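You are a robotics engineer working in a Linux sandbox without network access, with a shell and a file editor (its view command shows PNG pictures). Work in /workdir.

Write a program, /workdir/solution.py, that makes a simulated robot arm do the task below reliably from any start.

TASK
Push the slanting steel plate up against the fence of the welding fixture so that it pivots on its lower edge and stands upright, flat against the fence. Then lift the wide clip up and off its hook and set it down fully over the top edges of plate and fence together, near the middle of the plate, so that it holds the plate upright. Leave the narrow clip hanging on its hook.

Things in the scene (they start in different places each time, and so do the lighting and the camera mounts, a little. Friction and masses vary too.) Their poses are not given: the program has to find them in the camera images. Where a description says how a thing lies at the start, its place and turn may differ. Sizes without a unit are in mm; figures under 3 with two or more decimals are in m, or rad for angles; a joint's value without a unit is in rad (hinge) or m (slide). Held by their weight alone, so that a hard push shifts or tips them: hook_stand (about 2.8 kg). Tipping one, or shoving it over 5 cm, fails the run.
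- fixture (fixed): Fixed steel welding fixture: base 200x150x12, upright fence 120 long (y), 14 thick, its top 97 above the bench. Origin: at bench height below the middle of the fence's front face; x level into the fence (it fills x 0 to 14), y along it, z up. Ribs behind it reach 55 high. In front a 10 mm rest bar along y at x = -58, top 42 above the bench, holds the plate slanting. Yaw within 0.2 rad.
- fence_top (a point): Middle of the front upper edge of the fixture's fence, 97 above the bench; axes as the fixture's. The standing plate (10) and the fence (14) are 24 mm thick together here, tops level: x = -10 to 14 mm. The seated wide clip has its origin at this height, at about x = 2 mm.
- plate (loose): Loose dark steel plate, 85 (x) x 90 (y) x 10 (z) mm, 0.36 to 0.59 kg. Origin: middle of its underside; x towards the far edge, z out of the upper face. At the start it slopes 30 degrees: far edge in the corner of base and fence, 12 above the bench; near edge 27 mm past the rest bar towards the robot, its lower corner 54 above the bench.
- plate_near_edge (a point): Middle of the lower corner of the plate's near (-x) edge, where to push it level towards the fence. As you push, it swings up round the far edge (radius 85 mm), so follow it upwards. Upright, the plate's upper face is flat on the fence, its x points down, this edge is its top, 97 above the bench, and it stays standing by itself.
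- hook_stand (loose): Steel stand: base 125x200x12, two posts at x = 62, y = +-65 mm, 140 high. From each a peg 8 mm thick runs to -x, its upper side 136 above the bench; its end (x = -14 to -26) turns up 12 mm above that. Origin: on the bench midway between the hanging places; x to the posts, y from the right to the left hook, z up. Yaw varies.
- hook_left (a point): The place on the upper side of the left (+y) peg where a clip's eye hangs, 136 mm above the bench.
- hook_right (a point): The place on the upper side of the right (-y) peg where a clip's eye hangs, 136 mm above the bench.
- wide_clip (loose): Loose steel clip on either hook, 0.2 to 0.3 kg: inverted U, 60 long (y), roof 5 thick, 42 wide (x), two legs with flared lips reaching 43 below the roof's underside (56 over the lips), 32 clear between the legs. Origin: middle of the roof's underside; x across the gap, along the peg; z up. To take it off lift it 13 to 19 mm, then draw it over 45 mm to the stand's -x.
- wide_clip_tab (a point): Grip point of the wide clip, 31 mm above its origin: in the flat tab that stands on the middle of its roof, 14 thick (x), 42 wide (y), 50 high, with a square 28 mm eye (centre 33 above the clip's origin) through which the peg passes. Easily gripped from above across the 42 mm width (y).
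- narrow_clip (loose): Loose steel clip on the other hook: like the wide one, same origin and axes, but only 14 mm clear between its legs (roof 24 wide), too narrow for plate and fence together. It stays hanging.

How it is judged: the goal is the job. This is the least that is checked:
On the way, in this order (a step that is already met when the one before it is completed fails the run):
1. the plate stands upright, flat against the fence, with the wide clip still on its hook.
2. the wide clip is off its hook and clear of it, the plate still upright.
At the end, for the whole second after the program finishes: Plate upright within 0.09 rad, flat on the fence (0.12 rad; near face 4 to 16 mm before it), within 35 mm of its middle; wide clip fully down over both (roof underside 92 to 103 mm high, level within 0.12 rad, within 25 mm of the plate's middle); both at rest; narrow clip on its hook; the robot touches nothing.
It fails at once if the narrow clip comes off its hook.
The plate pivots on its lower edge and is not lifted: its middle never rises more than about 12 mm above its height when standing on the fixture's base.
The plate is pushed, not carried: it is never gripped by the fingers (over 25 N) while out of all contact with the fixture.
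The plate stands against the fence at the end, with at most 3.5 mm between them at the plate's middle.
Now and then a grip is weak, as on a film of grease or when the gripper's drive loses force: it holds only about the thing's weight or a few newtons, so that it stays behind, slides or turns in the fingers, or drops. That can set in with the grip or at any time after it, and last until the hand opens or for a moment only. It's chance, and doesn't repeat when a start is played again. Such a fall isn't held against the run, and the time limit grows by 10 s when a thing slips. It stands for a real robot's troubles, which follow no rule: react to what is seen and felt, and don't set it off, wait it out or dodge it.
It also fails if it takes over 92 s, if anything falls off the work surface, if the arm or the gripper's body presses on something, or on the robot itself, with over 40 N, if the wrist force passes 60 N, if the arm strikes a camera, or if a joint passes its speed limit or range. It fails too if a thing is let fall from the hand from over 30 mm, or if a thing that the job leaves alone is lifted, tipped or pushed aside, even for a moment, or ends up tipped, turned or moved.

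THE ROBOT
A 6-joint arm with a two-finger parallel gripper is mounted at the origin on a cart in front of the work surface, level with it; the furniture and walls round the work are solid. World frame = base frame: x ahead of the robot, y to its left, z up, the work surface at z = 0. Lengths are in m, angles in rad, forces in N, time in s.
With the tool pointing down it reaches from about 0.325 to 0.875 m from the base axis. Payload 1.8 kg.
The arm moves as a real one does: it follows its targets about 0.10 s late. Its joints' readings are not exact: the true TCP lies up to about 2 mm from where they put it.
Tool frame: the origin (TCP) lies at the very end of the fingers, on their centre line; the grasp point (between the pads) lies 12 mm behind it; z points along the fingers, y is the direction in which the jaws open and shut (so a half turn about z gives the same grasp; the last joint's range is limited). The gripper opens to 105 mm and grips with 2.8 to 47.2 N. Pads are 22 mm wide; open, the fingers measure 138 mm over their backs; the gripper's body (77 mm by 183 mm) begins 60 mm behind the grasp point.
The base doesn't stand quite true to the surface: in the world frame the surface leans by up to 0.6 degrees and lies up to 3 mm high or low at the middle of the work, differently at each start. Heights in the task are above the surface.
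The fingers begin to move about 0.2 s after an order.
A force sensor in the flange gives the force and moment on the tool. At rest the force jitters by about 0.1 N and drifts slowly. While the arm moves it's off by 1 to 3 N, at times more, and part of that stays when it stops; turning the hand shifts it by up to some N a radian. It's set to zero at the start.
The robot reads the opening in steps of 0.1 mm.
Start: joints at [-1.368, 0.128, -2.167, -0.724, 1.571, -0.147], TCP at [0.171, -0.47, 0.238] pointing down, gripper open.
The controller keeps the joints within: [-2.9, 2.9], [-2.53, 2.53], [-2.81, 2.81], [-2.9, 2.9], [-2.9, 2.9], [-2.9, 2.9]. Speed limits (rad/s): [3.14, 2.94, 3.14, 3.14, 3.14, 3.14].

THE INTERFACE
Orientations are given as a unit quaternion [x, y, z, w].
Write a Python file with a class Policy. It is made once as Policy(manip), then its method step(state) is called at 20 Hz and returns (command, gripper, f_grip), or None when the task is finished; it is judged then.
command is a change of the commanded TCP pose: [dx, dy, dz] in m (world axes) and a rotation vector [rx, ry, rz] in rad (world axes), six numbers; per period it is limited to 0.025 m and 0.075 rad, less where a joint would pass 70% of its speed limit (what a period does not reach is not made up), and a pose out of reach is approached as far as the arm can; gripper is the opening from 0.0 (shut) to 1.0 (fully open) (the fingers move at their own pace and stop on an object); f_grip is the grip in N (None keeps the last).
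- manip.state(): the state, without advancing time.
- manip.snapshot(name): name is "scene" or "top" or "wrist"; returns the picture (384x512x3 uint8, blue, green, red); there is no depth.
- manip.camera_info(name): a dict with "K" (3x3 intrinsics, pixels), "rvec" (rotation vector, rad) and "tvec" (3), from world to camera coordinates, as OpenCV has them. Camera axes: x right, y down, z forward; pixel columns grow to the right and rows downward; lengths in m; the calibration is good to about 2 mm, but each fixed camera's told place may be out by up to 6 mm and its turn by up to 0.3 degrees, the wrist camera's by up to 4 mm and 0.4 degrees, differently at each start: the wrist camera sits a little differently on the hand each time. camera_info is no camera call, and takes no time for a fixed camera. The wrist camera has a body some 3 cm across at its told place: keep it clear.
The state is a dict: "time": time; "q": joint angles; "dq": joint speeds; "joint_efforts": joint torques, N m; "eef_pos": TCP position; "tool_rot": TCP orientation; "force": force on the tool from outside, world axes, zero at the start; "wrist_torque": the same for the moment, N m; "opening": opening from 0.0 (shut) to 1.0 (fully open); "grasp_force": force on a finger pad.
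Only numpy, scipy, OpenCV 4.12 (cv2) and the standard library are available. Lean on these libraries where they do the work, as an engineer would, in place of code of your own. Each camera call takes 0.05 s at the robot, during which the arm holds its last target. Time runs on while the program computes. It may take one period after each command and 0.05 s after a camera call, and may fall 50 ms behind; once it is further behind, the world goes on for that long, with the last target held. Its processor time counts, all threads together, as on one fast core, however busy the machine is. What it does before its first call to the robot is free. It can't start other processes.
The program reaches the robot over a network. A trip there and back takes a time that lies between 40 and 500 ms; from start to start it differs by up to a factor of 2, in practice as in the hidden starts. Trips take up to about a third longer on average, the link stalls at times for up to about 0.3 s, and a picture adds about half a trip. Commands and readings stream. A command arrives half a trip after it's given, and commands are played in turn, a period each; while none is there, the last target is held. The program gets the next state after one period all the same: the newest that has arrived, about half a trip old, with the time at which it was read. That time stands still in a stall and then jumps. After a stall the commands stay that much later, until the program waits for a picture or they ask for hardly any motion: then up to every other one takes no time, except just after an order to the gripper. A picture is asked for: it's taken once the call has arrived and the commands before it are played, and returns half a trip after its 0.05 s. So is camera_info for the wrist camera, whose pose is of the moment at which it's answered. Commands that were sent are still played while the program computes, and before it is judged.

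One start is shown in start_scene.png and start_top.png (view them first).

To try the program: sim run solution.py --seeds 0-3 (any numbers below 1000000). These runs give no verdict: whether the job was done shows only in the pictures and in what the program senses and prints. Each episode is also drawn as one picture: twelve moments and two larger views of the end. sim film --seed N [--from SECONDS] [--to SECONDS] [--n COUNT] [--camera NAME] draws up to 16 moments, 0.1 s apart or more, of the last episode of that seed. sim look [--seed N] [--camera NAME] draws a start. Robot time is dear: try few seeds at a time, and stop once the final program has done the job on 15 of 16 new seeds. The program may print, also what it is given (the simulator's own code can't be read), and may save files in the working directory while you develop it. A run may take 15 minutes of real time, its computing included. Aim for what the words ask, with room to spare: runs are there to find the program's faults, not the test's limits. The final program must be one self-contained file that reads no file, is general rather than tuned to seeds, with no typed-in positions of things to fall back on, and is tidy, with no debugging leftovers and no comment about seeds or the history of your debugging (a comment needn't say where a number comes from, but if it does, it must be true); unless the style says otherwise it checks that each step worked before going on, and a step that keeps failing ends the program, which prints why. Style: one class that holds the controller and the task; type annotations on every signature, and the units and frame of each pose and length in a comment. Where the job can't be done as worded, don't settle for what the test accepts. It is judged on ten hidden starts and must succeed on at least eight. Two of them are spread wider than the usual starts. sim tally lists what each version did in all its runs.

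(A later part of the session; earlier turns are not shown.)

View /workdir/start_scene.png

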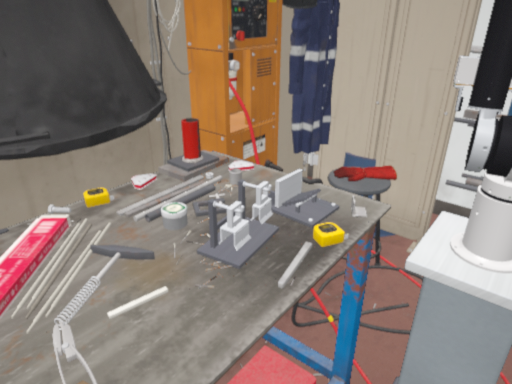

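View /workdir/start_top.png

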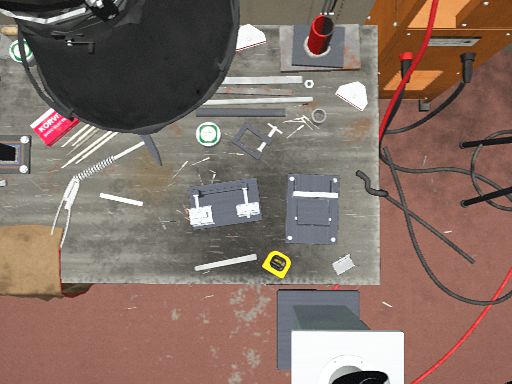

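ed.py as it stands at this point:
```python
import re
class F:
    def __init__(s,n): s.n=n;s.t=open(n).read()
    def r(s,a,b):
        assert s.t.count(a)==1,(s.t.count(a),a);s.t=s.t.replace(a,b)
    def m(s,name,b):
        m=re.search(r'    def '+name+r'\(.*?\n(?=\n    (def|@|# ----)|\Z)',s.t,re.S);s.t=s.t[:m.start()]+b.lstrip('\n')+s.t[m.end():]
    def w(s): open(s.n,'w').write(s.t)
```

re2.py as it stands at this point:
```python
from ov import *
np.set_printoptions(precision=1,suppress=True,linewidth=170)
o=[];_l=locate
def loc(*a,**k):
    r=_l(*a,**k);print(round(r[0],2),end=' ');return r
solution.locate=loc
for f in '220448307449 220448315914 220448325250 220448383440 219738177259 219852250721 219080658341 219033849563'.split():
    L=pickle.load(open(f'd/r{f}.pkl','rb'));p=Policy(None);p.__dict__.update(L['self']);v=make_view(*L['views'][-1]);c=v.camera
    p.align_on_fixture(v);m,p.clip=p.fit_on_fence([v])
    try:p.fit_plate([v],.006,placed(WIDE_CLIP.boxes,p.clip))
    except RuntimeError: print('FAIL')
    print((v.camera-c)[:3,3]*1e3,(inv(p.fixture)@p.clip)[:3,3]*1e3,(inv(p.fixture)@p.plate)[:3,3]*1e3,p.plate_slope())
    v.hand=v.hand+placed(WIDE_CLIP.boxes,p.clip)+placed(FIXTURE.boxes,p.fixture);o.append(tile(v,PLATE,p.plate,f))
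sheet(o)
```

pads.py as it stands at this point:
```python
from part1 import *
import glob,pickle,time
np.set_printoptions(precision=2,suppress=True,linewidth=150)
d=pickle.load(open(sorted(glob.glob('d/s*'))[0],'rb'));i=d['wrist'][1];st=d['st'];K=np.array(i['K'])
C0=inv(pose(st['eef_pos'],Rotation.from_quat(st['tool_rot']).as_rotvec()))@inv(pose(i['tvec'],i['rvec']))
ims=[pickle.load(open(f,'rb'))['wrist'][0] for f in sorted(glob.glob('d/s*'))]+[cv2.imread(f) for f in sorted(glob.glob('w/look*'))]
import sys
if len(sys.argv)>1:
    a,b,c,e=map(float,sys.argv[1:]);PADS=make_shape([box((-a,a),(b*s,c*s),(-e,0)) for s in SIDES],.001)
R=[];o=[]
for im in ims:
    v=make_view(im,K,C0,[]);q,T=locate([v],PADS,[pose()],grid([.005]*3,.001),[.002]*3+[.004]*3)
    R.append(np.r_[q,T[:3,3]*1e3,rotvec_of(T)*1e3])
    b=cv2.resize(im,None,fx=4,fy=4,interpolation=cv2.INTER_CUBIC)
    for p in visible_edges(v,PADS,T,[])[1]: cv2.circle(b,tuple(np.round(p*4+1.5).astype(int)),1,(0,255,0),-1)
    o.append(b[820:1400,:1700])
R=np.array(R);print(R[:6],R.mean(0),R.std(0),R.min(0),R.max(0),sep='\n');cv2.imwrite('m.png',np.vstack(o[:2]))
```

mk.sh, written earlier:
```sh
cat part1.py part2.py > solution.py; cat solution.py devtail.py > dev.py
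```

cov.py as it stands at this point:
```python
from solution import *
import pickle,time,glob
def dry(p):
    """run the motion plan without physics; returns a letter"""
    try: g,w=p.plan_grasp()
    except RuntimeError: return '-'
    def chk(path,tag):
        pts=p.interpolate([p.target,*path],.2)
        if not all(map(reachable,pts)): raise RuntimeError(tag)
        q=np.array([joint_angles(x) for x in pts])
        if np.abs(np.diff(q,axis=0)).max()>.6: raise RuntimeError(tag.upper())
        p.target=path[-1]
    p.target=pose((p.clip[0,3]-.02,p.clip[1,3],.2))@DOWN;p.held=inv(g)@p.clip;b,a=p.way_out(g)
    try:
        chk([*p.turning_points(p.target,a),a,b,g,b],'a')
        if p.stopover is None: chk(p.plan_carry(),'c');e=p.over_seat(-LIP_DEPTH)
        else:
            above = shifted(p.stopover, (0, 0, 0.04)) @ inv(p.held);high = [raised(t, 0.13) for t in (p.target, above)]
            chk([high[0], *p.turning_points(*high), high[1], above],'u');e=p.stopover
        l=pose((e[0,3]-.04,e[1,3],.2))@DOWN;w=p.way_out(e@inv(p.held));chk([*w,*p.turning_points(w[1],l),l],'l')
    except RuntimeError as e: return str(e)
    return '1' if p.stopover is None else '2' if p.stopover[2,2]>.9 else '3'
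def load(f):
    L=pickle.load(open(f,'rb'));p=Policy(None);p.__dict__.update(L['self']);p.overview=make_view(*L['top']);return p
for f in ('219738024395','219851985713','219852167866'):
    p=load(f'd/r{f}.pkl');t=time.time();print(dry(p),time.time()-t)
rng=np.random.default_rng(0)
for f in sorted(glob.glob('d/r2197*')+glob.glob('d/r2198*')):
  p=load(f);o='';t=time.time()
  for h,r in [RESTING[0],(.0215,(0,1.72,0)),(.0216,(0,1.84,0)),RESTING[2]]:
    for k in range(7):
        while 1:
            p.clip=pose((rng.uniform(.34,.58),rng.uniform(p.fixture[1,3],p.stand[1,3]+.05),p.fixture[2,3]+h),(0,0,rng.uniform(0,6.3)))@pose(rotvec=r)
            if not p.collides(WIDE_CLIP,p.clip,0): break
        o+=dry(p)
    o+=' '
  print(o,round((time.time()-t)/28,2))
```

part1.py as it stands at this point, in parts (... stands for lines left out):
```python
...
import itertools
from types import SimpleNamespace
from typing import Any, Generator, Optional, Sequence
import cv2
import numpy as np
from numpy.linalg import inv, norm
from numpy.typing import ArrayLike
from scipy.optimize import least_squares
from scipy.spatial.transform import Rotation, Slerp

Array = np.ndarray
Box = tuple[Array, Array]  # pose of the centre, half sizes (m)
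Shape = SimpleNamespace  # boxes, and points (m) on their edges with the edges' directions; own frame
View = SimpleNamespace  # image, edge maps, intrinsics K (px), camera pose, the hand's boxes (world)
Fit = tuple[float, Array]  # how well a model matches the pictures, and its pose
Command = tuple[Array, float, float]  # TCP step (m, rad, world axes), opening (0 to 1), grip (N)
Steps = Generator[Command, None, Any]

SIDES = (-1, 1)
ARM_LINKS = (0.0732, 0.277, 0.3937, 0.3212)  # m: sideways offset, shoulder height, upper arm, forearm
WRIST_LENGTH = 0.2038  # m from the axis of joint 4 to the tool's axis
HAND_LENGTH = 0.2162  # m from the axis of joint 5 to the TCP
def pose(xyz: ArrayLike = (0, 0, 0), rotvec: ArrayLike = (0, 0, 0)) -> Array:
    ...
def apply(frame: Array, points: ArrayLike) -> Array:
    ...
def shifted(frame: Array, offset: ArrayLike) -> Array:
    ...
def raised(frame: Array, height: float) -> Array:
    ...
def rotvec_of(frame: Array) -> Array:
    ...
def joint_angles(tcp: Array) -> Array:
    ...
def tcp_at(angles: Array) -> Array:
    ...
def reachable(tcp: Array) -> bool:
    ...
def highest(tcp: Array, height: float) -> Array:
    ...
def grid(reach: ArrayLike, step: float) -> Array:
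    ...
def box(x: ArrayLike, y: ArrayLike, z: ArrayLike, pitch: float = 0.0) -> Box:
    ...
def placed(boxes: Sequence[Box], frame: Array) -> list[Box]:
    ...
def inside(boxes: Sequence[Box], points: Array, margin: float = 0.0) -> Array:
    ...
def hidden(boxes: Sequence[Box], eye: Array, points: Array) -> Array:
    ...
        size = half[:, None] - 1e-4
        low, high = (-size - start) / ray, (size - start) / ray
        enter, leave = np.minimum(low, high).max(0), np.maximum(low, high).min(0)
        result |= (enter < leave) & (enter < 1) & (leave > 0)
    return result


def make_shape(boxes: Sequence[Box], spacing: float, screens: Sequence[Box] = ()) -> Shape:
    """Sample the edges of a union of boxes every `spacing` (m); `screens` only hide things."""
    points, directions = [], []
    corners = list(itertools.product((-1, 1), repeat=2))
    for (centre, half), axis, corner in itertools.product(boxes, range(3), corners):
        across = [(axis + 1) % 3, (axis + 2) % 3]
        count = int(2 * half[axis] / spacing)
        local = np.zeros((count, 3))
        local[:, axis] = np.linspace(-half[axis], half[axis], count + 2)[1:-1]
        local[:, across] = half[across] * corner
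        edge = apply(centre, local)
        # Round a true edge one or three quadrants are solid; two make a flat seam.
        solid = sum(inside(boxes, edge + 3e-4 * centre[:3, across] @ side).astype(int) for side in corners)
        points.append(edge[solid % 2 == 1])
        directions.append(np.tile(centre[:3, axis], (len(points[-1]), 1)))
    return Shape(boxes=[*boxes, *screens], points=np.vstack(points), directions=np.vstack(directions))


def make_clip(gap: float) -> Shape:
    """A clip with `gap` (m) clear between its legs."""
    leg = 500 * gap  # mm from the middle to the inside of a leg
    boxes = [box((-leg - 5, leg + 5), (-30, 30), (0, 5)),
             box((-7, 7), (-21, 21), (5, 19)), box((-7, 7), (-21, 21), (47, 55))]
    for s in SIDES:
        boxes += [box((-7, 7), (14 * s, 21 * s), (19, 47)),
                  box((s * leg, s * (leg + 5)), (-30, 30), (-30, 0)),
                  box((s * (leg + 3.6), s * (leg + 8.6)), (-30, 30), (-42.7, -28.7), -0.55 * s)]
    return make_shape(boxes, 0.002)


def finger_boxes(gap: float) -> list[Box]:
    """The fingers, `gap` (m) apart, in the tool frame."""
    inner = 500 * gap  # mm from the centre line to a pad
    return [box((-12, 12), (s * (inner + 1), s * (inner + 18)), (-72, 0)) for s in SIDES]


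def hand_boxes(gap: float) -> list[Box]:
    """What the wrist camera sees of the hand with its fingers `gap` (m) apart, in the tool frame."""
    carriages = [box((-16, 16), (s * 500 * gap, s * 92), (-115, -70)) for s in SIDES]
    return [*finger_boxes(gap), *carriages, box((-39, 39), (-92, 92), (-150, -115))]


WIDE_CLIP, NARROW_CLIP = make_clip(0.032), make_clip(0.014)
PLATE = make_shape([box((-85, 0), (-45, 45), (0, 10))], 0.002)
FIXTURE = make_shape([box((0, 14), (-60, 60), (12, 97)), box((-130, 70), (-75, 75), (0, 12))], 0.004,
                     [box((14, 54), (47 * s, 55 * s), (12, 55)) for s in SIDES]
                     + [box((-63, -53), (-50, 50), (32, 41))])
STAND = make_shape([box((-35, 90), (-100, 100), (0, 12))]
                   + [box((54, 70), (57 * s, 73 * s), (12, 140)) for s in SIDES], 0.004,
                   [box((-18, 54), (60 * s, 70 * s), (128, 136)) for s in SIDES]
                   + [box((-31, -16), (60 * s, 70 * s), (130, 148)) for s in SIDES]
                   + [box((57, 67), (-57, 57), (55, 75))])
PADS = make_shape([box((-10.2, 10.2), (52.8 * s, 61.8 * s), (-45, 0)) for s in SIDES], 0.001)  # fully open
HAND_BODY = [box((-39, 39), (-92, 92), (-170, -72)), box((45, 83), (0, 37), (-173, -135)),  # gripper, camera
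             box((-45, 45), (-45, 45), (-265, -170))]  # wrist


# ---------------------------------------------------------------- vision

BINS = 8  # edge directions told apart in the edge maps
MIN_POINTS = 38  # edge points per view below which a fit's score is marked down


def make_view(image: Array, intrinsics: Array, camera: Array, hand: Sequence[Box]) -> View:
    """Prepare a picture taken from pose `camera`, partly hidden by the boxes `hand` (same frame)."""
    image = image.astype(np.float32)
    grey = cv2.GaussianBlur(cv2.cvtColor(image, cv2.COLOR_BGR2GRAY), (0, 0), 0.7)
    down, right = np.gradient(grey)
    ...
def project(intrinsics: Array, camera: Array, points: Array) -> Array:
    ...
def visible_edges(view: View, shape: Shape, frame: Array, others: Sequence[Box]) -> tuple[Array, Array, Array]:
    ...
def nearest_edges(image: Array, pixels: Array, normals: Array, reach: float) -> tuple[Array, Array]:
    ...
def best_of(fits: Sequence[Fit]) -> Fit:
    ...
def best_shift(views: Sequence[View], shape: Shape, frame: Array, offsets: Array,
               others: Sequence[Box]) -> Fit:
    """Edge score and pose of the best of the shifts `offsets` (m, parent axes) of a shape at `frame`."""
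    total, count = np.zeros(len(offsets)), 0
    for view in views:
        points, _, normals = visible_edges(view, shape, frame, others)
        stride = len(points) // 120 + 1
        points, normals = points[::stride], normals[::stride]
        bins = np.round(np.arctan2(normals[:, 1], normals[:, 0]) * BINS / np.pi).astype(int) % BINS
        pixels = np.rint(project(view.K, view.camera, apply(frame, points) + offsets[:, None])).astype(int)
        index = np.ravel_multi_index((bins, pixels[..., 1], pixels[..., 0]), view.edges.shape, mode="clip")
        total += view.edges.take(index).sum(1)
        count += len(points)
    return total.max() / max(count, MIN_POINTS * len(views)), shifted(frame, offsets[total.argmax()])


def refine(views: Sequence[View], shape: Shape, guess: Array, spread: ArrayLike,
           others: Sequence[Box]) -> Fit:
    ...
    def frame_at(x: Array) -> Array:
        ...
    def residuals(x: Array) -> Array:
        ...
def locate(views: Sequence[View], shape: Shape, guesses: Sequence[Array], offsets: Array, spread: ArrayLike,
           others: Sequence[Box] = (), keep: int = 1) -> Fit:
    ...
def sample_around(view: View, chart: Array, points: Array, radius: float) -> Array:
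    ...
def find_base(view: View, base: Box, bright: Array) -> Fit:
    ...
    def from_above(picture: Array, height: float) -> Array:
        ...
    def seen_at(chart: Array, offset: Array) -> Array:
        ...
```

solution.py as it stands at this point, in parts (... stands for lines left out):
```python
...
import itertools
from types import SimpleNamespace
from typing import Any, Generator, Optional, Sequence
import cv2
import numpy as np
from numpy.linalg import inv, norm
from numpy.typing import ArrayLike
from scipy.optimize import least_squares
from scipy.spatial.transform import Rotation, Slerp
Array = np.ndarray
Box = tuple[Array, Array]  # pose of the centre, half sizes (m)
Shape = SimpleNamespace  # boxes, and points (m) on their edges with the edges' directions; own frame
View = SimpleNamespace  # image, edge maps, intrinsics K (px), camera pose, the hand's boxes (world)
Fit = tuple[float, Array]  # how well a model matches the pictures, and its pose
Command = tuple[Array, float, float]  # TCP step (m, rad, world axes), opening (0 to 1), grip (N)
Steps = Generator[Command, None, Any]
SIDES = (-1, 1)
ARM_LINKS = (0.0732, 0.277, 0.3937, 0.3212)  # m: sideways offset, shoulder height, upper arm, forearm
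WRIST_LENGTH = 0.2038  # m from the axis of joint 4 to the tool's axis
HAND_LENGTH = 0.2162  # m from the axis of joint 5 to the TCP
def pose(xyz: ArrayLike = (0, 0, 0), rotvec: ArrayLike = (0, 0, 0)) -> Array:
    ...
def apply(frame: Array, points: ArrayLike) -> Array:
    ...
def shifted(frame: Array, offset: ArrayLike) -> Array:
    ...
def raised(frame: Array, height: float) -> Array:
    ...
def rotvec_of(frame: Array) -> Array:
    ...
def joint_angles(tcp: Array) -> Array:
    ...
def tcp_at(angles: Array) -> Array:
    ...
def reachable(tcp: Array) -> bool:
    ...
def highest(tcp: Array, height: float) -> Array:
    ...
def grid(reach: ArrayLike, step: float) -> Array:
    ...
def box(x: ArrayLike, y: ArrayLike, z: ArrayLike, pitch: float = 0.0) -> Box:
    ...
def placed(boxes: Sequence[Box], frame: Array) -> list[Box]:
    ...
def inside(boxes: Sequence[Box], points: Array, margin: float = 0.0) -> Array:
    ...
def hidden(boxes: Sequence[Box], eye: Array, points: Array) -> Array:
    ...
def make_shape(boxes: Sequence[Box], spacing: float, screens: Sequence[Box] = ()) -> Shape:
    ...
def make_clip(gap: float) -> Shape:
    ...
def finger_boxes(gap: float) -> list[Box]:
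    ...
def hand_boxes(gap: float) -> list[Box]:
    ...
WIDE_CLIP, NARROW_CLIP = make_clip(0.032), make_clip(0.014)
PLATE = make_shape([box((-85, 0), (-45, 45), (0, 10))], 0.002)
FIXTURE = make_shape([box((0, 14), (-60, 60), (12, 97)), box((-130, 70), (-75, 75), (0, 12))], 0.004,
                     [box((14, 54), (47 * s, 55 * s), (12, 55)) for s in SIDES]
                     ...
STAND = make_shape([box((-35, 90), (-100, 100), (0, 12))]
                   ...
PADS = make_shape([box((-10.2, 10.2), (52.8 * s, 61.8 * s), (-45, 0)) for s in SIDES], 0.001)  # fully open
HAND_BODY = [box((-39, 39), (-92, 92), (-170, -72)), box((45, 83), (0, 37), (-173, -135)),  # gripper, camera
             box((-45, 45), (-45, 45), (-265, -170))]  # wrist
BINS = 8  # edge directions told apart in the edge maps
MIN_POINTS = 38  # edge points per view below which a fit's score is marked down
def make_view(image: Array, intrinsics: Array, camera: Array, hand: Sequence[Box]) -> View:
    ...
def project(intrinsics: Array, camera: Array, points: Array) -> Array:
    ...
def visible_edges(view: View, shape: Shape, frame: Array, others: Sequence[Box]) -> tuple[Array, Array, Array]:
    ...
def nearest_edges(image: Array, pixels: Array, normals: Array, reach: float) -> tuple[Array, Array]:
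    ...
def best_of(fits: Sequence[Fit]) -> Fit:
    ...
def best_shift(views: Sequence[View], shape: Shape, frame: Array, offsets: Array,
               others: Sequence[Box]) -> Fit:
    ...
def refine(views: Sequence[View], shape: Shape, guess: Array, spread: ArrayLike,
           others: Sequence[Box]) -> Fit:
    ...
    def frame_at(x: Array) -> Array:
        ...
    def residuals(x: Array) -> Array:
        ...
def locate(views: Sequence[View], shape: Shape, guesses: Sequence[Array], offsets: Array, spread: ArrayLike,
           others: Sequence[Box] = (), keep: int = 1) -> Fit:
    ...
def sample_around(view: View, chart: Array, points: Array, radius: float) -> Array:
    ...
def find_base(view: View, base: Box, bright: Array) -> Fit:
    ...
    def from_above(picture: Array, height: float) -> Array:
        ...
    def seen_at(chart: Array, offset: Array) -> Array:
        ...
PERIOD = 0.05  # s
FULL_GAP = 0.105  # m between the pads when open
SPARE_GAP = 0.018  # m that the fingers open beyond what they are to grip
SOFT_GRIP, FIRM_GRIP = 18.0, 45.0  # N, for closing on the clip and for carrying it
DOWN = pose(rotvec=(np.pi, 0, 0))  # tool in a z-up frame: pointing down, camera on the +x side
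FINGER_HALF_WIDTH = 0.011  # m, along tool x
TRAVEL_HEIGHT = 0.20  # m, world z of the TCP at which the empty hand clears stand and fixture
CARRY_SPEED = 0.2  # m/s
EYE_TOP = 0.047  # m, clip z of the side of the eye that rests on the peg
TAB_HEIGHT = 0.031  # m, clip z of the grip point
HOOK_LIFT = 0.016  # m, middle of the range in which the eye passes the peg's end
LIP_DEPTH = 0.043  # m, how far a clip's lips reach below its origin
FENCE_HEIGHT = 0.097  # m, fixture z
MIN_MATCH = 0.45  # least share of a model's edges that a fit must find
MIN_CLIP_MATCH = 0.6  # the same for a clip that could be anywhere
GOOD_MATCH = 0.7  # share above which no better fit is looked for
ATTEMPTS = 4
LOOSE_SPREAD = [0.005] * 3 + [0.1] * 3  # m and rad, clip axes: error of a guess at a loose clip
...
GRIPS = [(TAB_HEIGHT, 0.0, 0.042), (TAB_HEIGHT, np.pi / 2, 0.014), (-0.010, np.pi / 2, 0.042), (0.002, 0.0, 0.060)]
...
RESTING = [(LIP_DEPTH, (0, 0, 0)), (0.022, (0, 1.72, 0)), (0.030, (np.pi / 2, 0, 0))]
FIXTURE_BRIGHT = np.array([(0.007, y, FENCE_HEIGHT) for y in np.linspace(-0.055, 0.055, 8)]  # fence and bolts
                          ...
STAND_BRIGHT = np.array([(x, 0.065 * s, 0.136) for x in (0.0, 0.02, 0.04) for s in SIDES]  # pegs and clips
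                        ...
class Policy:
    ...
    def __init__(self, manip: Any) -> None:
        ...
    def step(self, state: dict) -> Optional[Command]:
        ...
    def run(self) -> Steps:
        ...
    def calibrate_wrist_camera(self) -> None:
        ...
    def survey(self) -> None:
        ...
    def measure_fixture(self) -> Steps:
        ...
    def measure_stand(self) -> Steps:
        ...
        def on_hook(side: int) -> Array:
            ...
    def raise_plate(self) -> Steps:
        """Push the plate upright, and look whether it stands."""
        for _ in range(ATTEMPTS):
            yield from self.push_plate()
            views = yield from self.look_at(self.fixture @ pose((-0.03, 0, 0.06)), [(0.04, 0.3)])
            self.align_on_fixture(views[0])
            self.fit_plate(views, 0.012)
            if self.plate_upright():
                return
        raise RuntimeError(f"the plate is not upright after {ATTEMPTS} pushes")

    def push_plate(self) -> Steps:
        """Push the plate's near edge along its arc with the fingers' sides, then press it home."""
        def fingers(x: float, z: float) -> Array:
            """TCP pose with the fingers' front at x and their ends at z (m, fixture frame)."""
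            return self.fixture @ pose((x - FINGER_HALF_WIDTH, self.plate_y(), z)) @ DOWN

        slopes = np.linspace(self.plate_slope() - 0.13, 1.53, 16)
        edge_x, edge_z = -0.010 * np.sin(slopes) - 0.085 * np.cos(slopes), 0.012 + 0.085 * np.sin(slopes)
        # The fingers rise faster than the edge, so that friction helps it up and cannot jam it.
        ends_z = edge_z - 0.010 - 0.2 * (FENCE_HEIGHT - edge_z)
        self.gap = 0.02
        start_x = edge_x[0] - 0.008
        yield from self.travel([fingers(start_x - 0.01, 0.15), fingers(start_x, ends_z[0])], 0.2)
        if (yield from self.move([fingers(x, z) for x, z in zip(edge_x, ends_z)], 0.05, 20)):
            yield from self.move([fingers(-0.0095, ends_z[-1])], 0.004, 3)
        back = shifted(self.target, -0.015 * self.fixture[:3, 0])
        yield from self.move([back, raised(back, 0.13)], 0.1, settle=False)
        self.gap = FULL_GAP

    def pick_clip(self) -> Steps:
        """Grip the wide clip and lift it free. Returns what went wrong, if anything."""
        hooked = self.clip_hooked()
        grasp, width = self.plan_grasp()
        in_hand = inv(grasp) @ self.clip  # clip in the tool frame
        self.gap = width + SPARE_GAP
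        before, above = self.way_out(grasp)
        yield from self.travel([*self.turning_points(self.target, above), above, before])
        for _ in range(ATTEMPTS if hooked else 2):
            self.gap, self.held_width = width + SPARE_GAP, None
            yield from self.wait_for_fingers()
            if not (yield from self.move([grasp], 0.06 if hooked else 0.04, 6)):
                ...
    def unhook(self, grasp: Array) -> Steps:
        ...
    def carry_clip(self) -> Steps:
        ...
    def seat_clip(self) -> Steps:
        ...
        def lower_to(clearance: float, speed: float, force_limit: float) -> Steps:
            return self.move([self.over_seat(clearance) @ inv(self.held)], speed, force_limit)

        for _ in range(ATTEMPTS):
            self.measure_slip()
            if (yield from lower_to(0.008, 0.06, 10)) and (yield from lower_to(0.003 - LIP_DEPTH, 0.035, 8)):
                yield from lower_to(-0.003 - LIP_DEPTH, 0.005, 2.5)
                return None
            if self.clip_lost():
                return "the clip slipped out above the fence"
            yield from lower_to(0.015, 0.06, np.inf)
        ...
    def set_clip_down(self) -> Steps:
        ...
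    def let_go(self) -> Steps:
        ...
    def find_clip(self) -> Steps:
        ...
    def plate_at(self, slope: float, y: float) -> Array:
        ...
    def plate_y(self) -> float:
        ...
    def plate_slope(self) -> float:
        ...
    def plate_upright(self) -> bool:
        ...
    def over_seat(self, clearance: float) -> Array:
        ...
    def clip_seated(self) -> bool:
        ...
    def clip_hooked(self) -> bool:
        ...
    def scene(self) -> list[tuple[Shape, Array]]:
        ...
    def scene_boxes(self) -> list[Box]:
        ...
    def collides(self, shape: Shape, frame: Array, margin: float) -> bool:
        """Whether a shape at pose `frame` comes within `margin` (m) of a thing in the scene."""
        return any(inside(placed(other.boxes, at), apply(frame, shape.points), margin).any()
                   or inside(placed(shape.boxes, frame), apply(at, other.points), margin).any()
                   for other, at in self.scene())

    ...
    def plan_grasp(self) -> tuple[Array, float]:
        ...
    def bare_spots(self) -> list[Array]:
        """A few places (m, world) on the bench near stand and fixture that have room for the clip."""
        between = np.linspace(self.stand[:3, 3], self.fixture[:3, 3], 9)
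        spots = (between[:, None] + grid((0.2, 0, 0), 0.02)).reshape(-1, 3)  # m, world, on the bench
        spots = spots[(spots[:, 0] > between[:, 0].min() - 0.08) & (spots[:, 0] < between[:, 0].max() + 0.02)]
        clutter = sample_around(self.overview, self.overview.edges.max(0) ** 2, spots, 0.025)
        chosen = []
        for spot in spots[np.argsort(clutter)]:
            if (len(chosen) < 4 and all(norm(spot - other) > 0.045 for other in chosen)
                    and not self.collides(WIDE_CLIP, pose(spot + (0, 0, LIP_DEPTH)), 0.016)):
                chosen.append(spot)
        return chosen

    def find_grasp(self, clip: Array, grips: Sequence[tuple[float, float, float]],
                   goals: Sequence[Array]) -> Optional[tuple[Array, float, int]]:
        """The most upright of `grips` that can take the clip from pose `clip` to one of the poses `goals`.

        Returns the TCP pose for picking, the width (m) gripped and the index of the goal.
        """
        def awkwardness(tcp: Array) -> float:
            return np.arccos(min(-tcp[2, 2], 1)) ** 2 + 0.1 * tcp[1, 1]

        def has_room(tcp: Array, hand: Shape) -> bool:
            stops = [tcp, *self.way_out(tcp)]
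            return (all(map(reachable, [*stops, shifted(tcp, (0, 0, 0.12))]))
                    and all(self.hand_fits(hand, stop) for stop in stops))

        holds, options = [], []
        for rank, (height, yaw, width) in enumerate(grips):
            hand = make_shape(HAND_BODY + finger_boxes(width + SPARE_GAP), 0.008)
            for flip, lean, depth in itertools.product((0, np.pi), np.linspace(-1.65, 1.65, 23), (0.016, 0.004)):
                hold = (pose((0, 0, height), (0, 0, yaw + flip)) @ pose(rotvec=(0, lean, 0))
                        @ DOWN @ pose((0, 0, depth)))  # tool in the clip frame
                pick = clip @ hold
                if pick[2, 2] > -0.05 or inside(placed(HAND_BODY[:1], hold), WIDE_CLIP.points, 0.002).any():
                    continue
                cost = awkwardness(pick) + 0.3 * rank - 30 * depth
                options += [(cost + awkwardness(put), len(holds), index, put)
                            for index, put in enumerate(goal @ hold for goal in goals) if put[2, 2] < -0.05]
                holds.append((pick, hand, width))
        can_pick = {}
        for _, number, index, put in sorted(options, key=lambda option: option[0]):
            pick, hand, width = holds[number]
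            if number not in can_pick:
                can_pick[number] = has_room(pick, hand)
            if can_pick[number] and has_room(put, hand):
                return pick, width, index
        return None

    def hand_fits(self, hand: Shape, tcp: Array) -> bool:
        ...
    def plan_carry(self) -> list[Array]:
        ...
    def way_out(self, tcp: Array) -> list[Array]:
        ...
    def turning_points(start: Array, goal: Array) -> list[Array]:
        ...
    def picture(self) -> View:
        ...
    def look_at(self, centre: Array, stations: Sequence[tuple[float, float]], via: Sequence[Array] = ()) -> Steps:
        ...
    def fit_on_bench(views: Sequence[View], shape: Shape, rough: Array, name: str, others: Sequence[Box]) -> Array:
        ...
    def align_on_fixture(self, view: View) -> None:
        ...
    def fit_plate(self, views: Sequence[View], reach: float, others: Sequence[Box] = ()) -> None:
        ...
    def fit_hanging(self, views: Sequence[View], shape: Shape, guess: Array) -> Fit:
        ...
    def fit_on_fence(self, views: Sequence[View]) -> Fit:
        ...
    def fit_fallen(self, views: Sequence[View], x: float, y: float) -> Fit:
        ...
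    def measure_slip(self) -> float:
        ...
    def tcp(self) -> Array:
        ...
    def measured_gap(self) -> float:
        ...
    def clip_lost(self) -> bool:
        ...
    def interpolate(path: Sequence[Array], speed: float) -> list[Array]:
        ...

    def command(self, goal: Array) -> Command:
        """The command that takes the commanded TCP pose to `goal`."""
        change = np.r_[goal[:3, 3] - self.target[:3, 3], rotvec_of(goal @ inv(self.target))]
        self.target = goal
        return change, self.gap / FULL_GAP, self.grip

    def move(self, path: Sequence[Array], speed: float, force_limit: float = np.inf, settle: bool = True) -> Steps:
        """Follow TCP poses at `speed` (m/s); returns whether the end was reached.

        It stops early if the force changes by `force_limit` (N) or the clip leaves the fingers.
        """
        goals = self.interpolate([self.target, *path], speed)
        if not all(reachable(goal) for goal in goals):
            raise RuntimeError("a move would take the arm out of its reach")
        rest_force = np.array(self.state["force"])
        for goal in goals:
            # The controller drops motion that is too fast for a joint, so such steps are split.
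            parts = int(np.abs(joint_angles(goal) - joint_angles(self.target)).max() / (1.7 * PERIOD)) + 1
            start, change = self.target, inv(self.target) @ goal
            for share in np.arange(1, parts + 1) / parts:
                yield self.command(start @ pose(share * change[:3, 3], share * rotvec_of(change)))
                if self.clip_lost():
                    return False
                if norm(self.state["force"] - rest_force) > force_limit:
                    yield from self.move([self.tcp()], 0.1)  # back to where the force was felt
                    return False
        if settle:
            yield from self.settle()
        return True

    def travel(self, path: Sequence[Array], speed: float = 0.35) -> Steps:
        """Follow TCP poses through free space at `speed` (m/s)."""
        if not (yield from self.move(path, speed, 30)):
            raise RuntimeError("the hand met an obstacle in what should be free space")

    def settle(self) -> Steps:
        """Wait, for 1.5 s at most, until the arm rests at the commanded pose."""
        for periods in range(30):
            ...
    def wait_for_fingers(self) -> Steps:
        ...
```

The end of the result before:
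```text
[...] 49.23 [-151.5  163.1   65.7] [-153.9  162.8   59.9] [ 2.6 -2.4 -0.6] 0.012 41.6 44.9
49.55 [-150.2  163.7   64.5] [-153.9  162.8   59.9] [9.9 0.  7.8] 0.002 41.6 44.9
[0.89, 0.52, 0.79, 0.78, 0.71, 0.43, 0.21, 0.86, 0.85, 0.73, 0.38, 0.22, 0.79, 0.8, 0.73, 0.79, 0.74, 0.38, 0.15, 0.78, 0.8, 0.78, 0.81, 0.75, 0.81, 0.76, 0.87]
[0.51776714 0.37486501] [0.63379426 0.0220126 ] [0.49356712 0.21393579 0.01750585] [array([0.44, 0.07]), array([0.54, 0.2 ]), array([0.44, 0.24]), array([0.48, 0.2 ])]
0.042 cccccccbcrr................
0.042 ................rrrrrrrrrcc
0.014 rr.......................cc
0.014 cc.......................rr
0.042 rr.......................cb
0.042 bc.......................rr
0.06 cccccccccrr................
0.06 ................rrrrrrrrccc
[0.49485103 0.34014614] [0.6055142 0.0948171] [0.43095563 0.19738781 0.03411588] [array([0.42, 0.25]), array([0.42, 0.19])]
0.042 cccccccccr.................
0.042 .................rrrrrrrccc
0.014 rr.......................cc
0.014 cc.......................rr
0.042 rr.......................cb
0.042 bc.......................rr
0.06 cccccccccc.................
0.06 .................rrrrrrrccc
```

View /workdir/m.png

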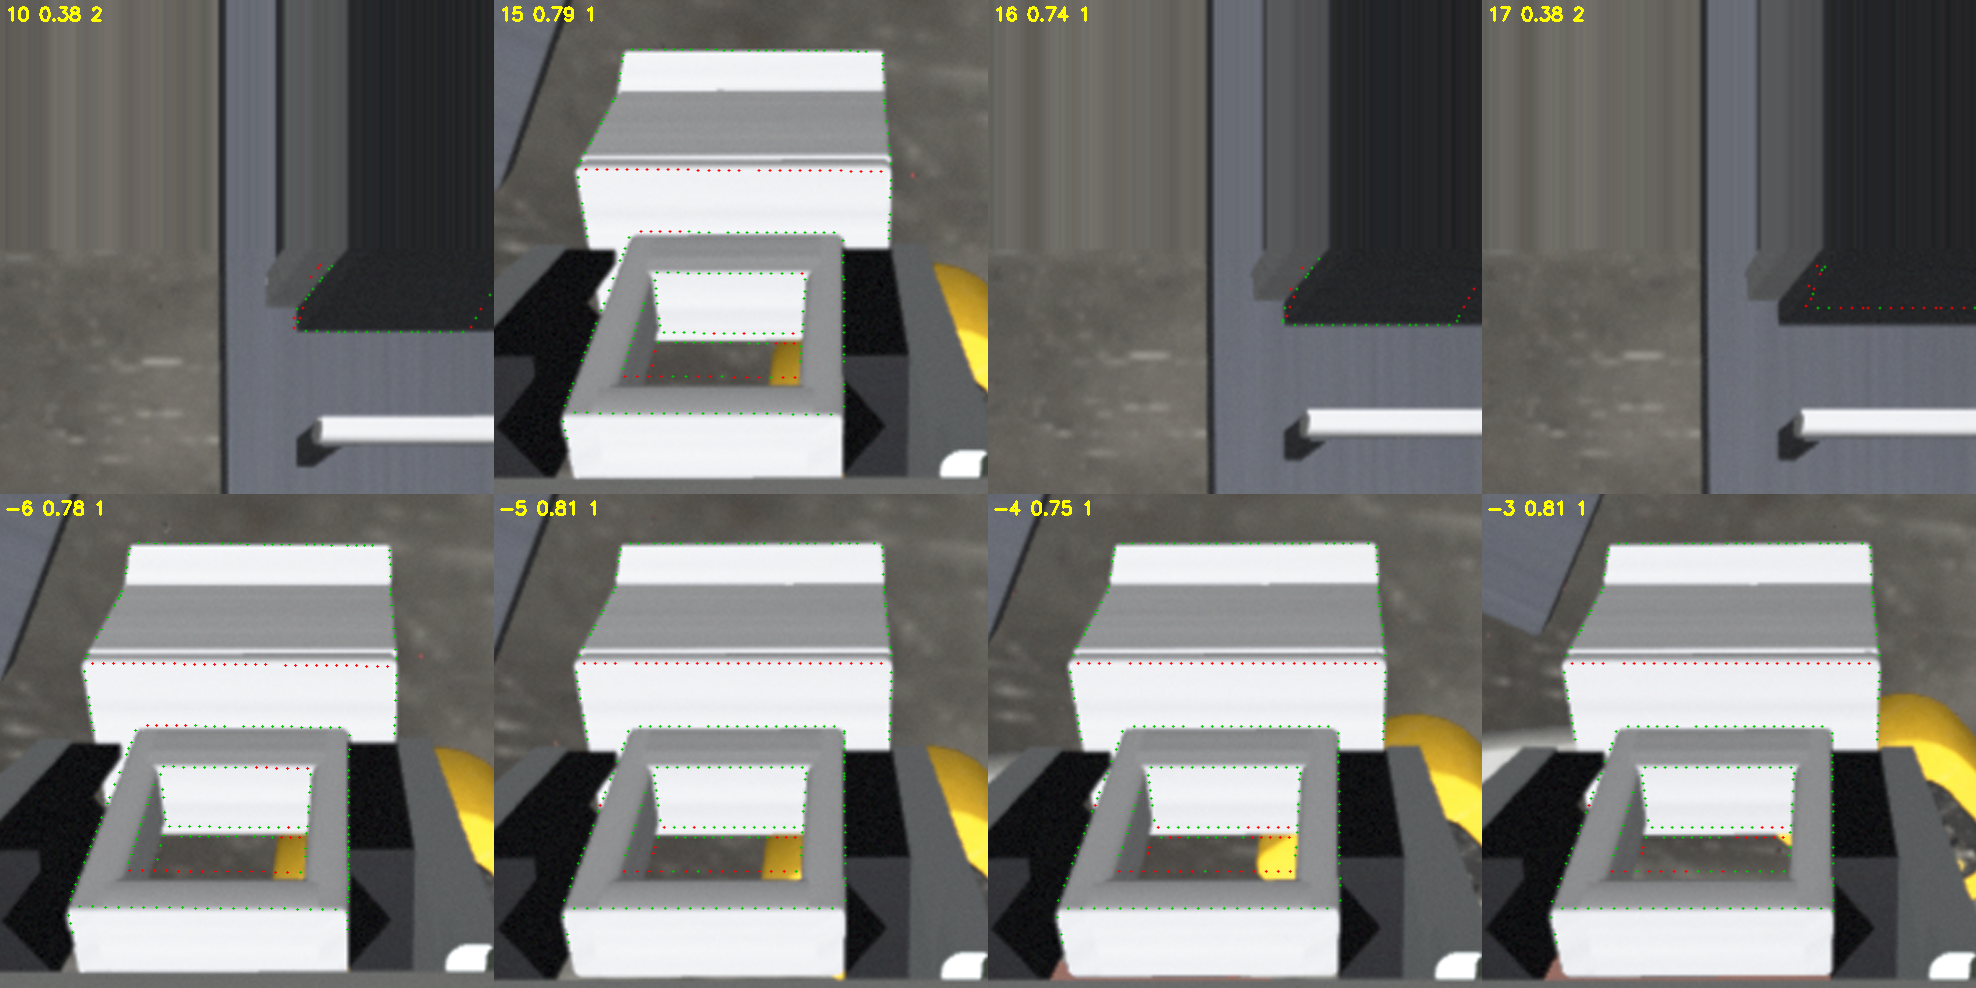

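```bash
cd /workdir; export OPENBLAS_NUM_THREADS=1; sim film --seed 24 --from 46 --to 46.5 --n 1 --camera scene; sim film --seed 24 --from 46 --to 46.5 --n 1 --camera top; python3 - <<'E'
exec(open('cov.py').read().split("for f in ('2197")[0])
p=load('d/r220583593078.pkl');L=pickle.load(open('d/r220583593078.pkl','rb'))
p.state=[s for s,_ in L['st'] if s['time']>46][0];t=p.tcp()
for s in SIDES: print([(apply(inv(t)@p.stand,x)*1e3).round() for x in ((-.026,.065*s,.144),(0,.065*s-.021,.144),(.054,.065*s-.008,.14))])
import os
fs=sorted(glob.glob('pics/*'),key=os.path.getmtime)[-2:];im=[cv2.imread(f) for f in fs];print(im[0].shape);cv2.imwrite('m.png',cv2.convertScaleAbs(np.vstack(im),alpha=1.6))
E
```

View /workdir/m.png

```text
picture: /workdir/pics/part_0_24.png
picture: /workdir/pics/part_1_24.png
[array([ -1., -89., -82.]), array([ 14., -59., -87.]), array([ 67., -48., -98.])]
[array([  51., -207.,  -96.]), array([  66., -177., -100.]), array([ 119., -167., -111.])]
(450, 1200, 3)
```

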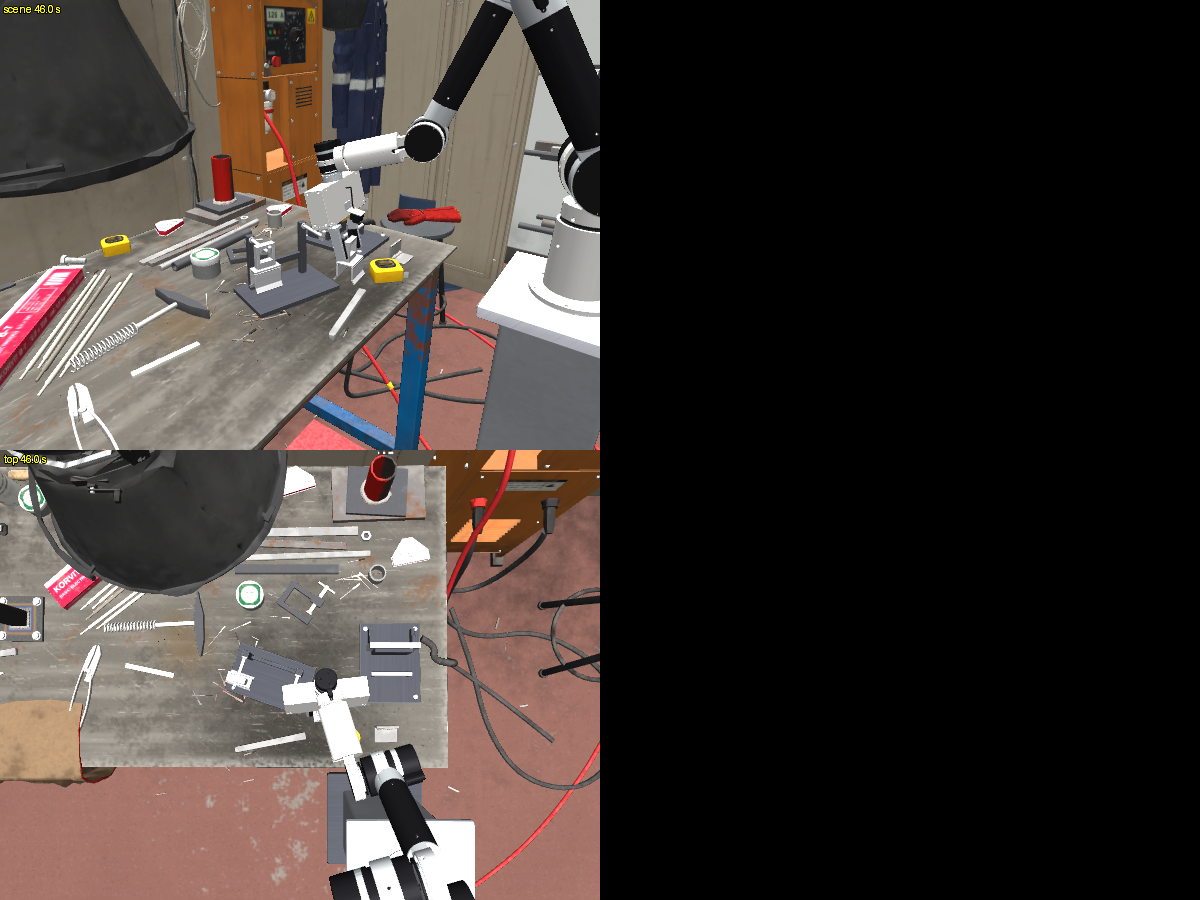

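```bash
cd /workdir; export OPENBLAS_NUM_THREADS=1; python3 - <<'E'
from ed import F
f=F('part1.py')
f.r('''def make_shape(boxes: Sequence[Box], spacing: float, screens: Sequence[Box] = ()) -> Shape:
    """Sample the edges of a union of boxes every `spacing` (m); `screens` only hide things."""''','''def edge_points(boxes: Sequence[Box], spacing: float) -> tuple[Array, Array]:
    """Points (m, parent frame) every `spacing` (m) on the edges of a union of boxes, and their directions."""''')
f.r('''    return Shape(boxes=[*boxes, *screens], points=np.vstack(points), directions=np.vstack(directions))
''','''    return np.vstack(points), np.vstack(directions)


def make_shape(boxes: Sequence[Box], spacing: float, rough: Sequence[Box] = (), least: int = 35) -> Shape:
    """Model of a thing, with edge points `spacing` (m) apart.

    The `rough` boxes hide things and stand in the way, but are not fitted. A fit that
    rests on fewer than `least` edge points per view is marked down.
    """
    points, directions = edge_points(boxes, spacing)
    outline = np.vstack([points, edge_points(rough, spacing)[0]]) if rough else points
    return Shape(boxes=[*boxes, *rough], points=points, directions=directions, outline=outline, least=least)
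''')
f.r("make_shape(boxes, 0.002)","make_shape(boxes, 0.002, least=75)")
f.r("MIN_POINTS = 38  # edge points per view below which a fit's score is marked down\n","")
f.t=f.t.replace("MIN_POINTS","shape.least")
f.r("# boxes, and points (m) on their edges with the edges' directions; own frame","# a thing's boxes and edge points (m) in its own frame; see make_shape()")
f.w()
f=F('part2.py')
f.r("apply(frame, shape.points), margin","apply(frame, shape.outline), margin");f.r("other.points","other.outline")
f.r("np.linspace(self.stand[:3, 3], self.fixture[:3, 3], 9)","np.linspace(self.stand[:3, 3] + (0, 0.2, 0), self.fixture[:3, 3], 17)")
f.r("(spots[:, 0] > between[:, 0].min() - 0.08) & (spots[:, 0] < between[:, 0].max() + 0.02)","(spots[:, 0] > between[:, 0].min() - 0.08) & (norm(spots, axis=1) < 0.64)")
f.m('move','''
    def move(self, path: Sequence[Array], speed: float, force_limit: float = np.inf, settle: bool = True) -> Steps:
        """Follow TCP poses at `speed` (m/s); returns whether the end was reached.

        It stops early if the force changes by `force_limit` (N) or the clip leaves the fingers.
        """
        goals = self.interpolate([self.target, *path], speed)
        if not all(map(reachable, goals)):
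            raise RuntimeError("a move would take the arm out of its reach")
        rest_force = np.array(self.state["force"])
        for command in itertools.chain(self.follow(goals), self.settle() if settle else ()):
            yield command
            if self.clip_lost():
                return False
            if norm(self.state["force"] - rest_force) > force_limit:
                yield from self.move([self.tcp()], 0.1)  # back to where the force was felt
                return False
        return True

    def follow(self, goals: Sequence[Array]) -> Steps:
        """Command TCP poses in turn. Steps too fast for a joint, which the controller would cut, are split."""
        for goal in goals:
            parts = int(np.abs(joint_angles(goal) - joint_angles(self.target)).max() / (JOINT_SPEED * PERIOD)) + 1
            start, change = self.target, inv(self.target) @ goal
            for share in np.arange(1, parts + 1) / parts:
                yield self.command(start @ pose(share * change[:3, 3], share * rotvec_of(change)))
''')
f.r("CARRY_SPEED = 0.2  # m/s\n","CARRY_SPEED = 0.2  # m/s\nJOINT_SPEED = 1.7  # rad/s, the most that is asked of a joint\n")
f.r('''            if (yield from lower_to(0.008, 0.06, 10)) and (yield from lower_to(0.003 - LIP_DEPTH, 0.035, 8)):
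                yield from lower_to(-0.003 - LIP_DEPTH, 0.005, 2.5)
                return None
            if self.clip_lost():
                return "the clip slipped out above the fence"
''','''            if (yield from lower_to(0.008, 0.06, 10)) and (yield from lower_to(0.004 - LIP_DEPTH, 0.03, 8)):
                yield from lower_to(-0.003 - LIP_DEPTH, 0.005, 2.5)
            if self.clip_lost():
                return "the clip slipped out above the fence"
            if apply(inv(self.fixture), self.clip[:3, 3])[2] < FENCE_HEIGHT + 0.008:
                return None
''')
f.m('push_plate','''
    def push_plate(self) -> Steps:
        """Push the plate's near edge along its arc with the fingers' sides, then press it home."""
        def fingers(x: float, z: float) -> Array:
            """TCP pose with the fingers' front at x and their ends at z (m, fixture frame)."""
            return self.fixture @ pose((x - FINGER_HALF_WIDTH, y, z)) @ DOWN

        slopes = np.linspace(self.plate_slope() - 0.13, 1.53, 16)  # rad, starting short of the plate
        edge_x = -0.010 * np.sin(slopes) - 0.085 * np.cos(slopes)  # m, fixture frame
        edge_z = 0.012 + 0.085 * np.sin(slopes)
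        # The fingers rise faster than the edge, so that friction helps it up instead of jamming it.
        ends_z = edge_z - 0.010 - 0.2 * (FENCE_HEIGHT - edge_z)
        start_x = edge_x[0] - 0.008
        self.gap = 0.02
        hand = make_hand(self.gap)
        for y in self.plate_y() - np.array([0, 0.012, 0.024]):  # m, fixture frame: off centre if the stand is near
            if not any(inside(placed(hand.boxes, fingers(x, ends_z[0])), apply(frame, shape.outline), 0.008).any()
                       for x in (start_x, edge_x[-1]) for shape, frame in self.scene()[2:]):
                break
        yield from self.travel([fingers(start_x - 0.01, 0.15), fingers(start_x, ends_z[0])], 0.2)
        if (yield from self.move([fingers(x, z) for x, z in zip(edge_x, ends_z)], 0.05, 20)):
            yield from self.move([fingers(-0.0095, ends_z[-1])], 0.004, 3)
        back = shifted(self.target, -0.015 * self.fixture[:3, 0])
        yield from self.move([back, raised(back, 0.13)], 0.1, settle=False)
        self.gap = FULL_GAP
''')
f.r("make_shape(HAND_BODY + finger_boxes(width + SPARE_GAP), 0.008)","make_hand(width + SPARE_GAP)")
f.r("placed(HAND_BODY[:1], hold)","placed(hand.boxes[:1], hold)")
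f.w()
f=F('part1.py')
a=f.t.index("HAND_BODY = ");b=f.t.index("# wrist\n",a)+8;f.t=f.t[:a]+f.t[b:]
f.r("def hand_boxes(",'''def make_hand(gap: float) -> Shape:
    """The room that the hand needs with its fingers `gap` (m) apart, in the tool frame."""
    gripper = box((-39, 39), (-92, 92), (-170, -72))
    camera = box((45, 83), (0, 37), (-173, -135))
    wrist = box((-45, 45), (-45, 45), (-265, -170))
    return make_shape([gripper, camera, wrist, *finger_boxes(gap)], 0.008)


def hand_boxes(''')
f.w()
E
sh mk.sh; python3 re2.py; python3 - <<'E'
exec(open('cov.py').read().split("for f in ('2197")[0])
for f in sorted(glob.glob('d/r*')):
    L=pickle.load(open(f,'rb'));p=Policy(None);p.__dict__.update(L['self']);h=make_hand(.02)
    c=[m for m in np.arange(-.02,.1,.002) if any(inside(placed(h.boxes,p.fixture@pose((x,p.plate_y(),.024))@DOWN),apply(fr,s.outline),m).any() for x in(-.1,-.03) for s,fr in p.scene()[2:])]
    p.clip=p.hanging;g,w=p.plan_grasp()
    print(p.fixture[:2,3].round(2),p.stand[:2,3].round(2),rotvec_of(p.stand)[2].round(2),np.round(c[:1],3),w,g[2,2].round(3),p.seat_yaw,[round(x[1][0],2) for x in L['fits'] if x[0]=='base'],[round(float(x[1][0]),2) for x in L['fits'] if x[0] in('STAND','FIXTURE','PADS')])
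E
python3 pads.py | tail -4
```

```text
0.84 0.96 0.96 [-0.8  0.2  0. ] [ 4.5 -8.8 96.8] [-8.8 -8.2 12.4] 1.5570822875958725
0.8 0.83 0.91 [-0.2 -0.2 -0.2] [  5.5 -12.7  94.2] [ -9.5 -11.9  12. ] 1.571216836408689
0.95 0.9 0.91 [-0.6  0.3  0.7] [ 5.7 -0.7 96.4] [-9.7  1.2 12.1] 1.5676250474071698
0.81 0.86 0.91 [-0.5  0.4  0.2] [ 5.1  6.3 96.7] [-7.9  5.6 12.2] 1.5451623192322697
0.83 0.91 1.0 [-0.9  0.1 -0.3] [ 4.1 10.3 98.1] [-10.   10.6  12. ] 1.573333528055321
0.84 0.85 0.8 [-0.3  0.3 -0.9] [ 4.9 -3.6 96.1] [-8.6 -2.4 11.8] 1.5601272899024121
0.82 0.91 0.91 [-0.6 -0.1 -0.1] [ 4.5  0.9 96. ] [-9.6  2.  12.3] 1.5684598731314792
0.78 0.87 0.97 [-0.5  0.3 -0.7] [ 5.4 10.8 95.5] [-8.2 11.4 11.9] 1.552040137409528
[0.61 0.02] [0.46 0.24] 0.07 [0.058] 0.042 -1.0 0.0 [1.2, 1.25] [0.76, 0.87, 0.64]
[0.57 0.02] [0.48 0.37] -0.32 [] 0.042 -1.0 0.0 [1.09, 1.14] [0.75, 0.92, 0.64]
[0.58 0.09] [0.46 0.33] -0.07 [0.03] 0.042 -1.0 0.0 [1.08, 1.23] [0.66, 0.95, 0.64]
[0.62 0.09] [0.49 0.37] -0.1 [0.086] 0.042 -1.0 0.0 [1.2, 1.15] [0.78, 0.99, 0.65]
[0.57 0.13] [0.46 0.4 ] -0.03 [0.086] 0.042 -1.0 0.0 [1.09, 1.1] [0.73, 0.9, 0.68]
[0.54 0.02] [0.53 0.41] 0.14 [] 0.042 -1.0 0.0 [1.05, 0.93] [0.74, 0.94, 0.64]
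[0.58 0.14] [0.49 0.41] -0.25 [0.046] 0.042 -1.0 0.0 [1.24, 1.19] [0.82, 0.94, 0.64]
[0.51 0.1 ] [0.43 0.44] 0.23 [] 0.042 -1.0 0.0 [1.17, 1.04] [0.81, 0.95, 0.68]
[0.61 0.01] [0.52 0.24] -0.09 [0.046] 0.042 -1.0 0.0 [1.11, 1.23] [0.76, 0.93, 0.67]
[0.56 0.11] [0.45 0.37] 0.07 [0.08] 0.042 -1.0 0.0 [1.21, 1.16] [0.75, 0.95, 0.62]
[0.62 0.05] [0.47 0.4 ] 0.49 [] 0.042 -1.0 0.0 [1.14, 1.09] [0.72, 0.96, 0.69]
[0.63 0.04] [0.45 0.45] -0.25 [] 0.042 -1.0 0.0 [1.21, 1.19] [0.79, 0.96, 0.68]
[0.51 0.1 ] [0.43 0.44] 0.23 [] 0.042 -1.0 0.0 [1.17, 1.04] [0.81, 0.95, 0.67]
[0.58 0.14] [0.49 0.41] -0.25 [0.046] 0.042 -1.0 0.0 [1.24, 1.19] [0.82, 0.95, 0.71]
[0.62 0.05] [0.47 0.4 ] 0.49 [] 0.042 -1.0 0.0 [1.14, 1.09] [0.72, 0.96, 0.69]
[0.54 0.05] [0.51 0.31] -0.33 [0.086] 0.042 -1.0 0.0 [1.18, 1.25] [0.72, 0.93, 0.63]
[0.6  0.05] [0.48 0.32] 0.09 [0.08] 0.042 -1.0 0.0 [1.24, 1.1] [0.77, 0.92, 0.65]
[0.63 0.04] [0.45 0.45] -0.25 [] 0.042 -1.0 0.0 [1.21, 1.19] [0.79, 0.95, 0.68]
[0.54 0.05] [0.51 0.31] -0.32 [0.086] 0.042 -1.0 0.0 [1.18, 1.25] [0.72, 0.94, 0.64]
[0.53 0.11] [0.48 0.36] 0.2 [0.046] 0.042 -1.0 0.0 [1.26, 1.19] [0.78, 0.97, 0.73]
[0.61 0.09] [0.49 0.41] -0.27 [0.088] 0.042 -1.0 0.0 [1.14, 1.13] [0.77, 0.98, 0.67]
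[0.61 0.1 ] [0.49 0.45] -0.05 [] 0.042 -1.0 0.0 [1.3, 1.11] [0.77, 0.97, 0.96, 0.69, 0.75]
[0.63 0.02] [0.52 0.37] 0.2 [] 0.042 -1.0 0.0 [1.15, 1.1] [0.78, 0.93, 0.95, 0.67]
[0.56 0.15] [0.48 0.38] -0.23 [0.034] 0.042 -1.0 0.0 [1.23, 1.11] [0.87, 0.96, 1.0, 0.68]
[0.53 0.12] [0.5  0.36] 0.12 [0.086] 0.042 -1.0 0.0 [1.24, 1.14] [0.73, 0.91, 0.98, 0.75]
[0.57 0.05] [0.48 0.36] -0.31 [0.092] 0.042 -1.0 0.0 [1.37, 1.24] [0.76, 0.96, 0.95, 0.65, 0.78]
[0.61 0.09] [0.49 0.34] 0.39 [0.062] 0.042 -1.0 0.0 [1.16, 1.12] [0.82, 0.92, 0.97, 0.6]
[ 0.75 -1.21  0.24 -0.16  0.02  0.11  0.65]
[0.05 1.95 1.82 1.63 1.49 1.36 2.57]
[ 0.65 -5.1  -4.55 -2.45 -3.22 -3.32 -4.23]
[0.86 2.59 3.97 3.52 2.96 2.88 5.17]
```

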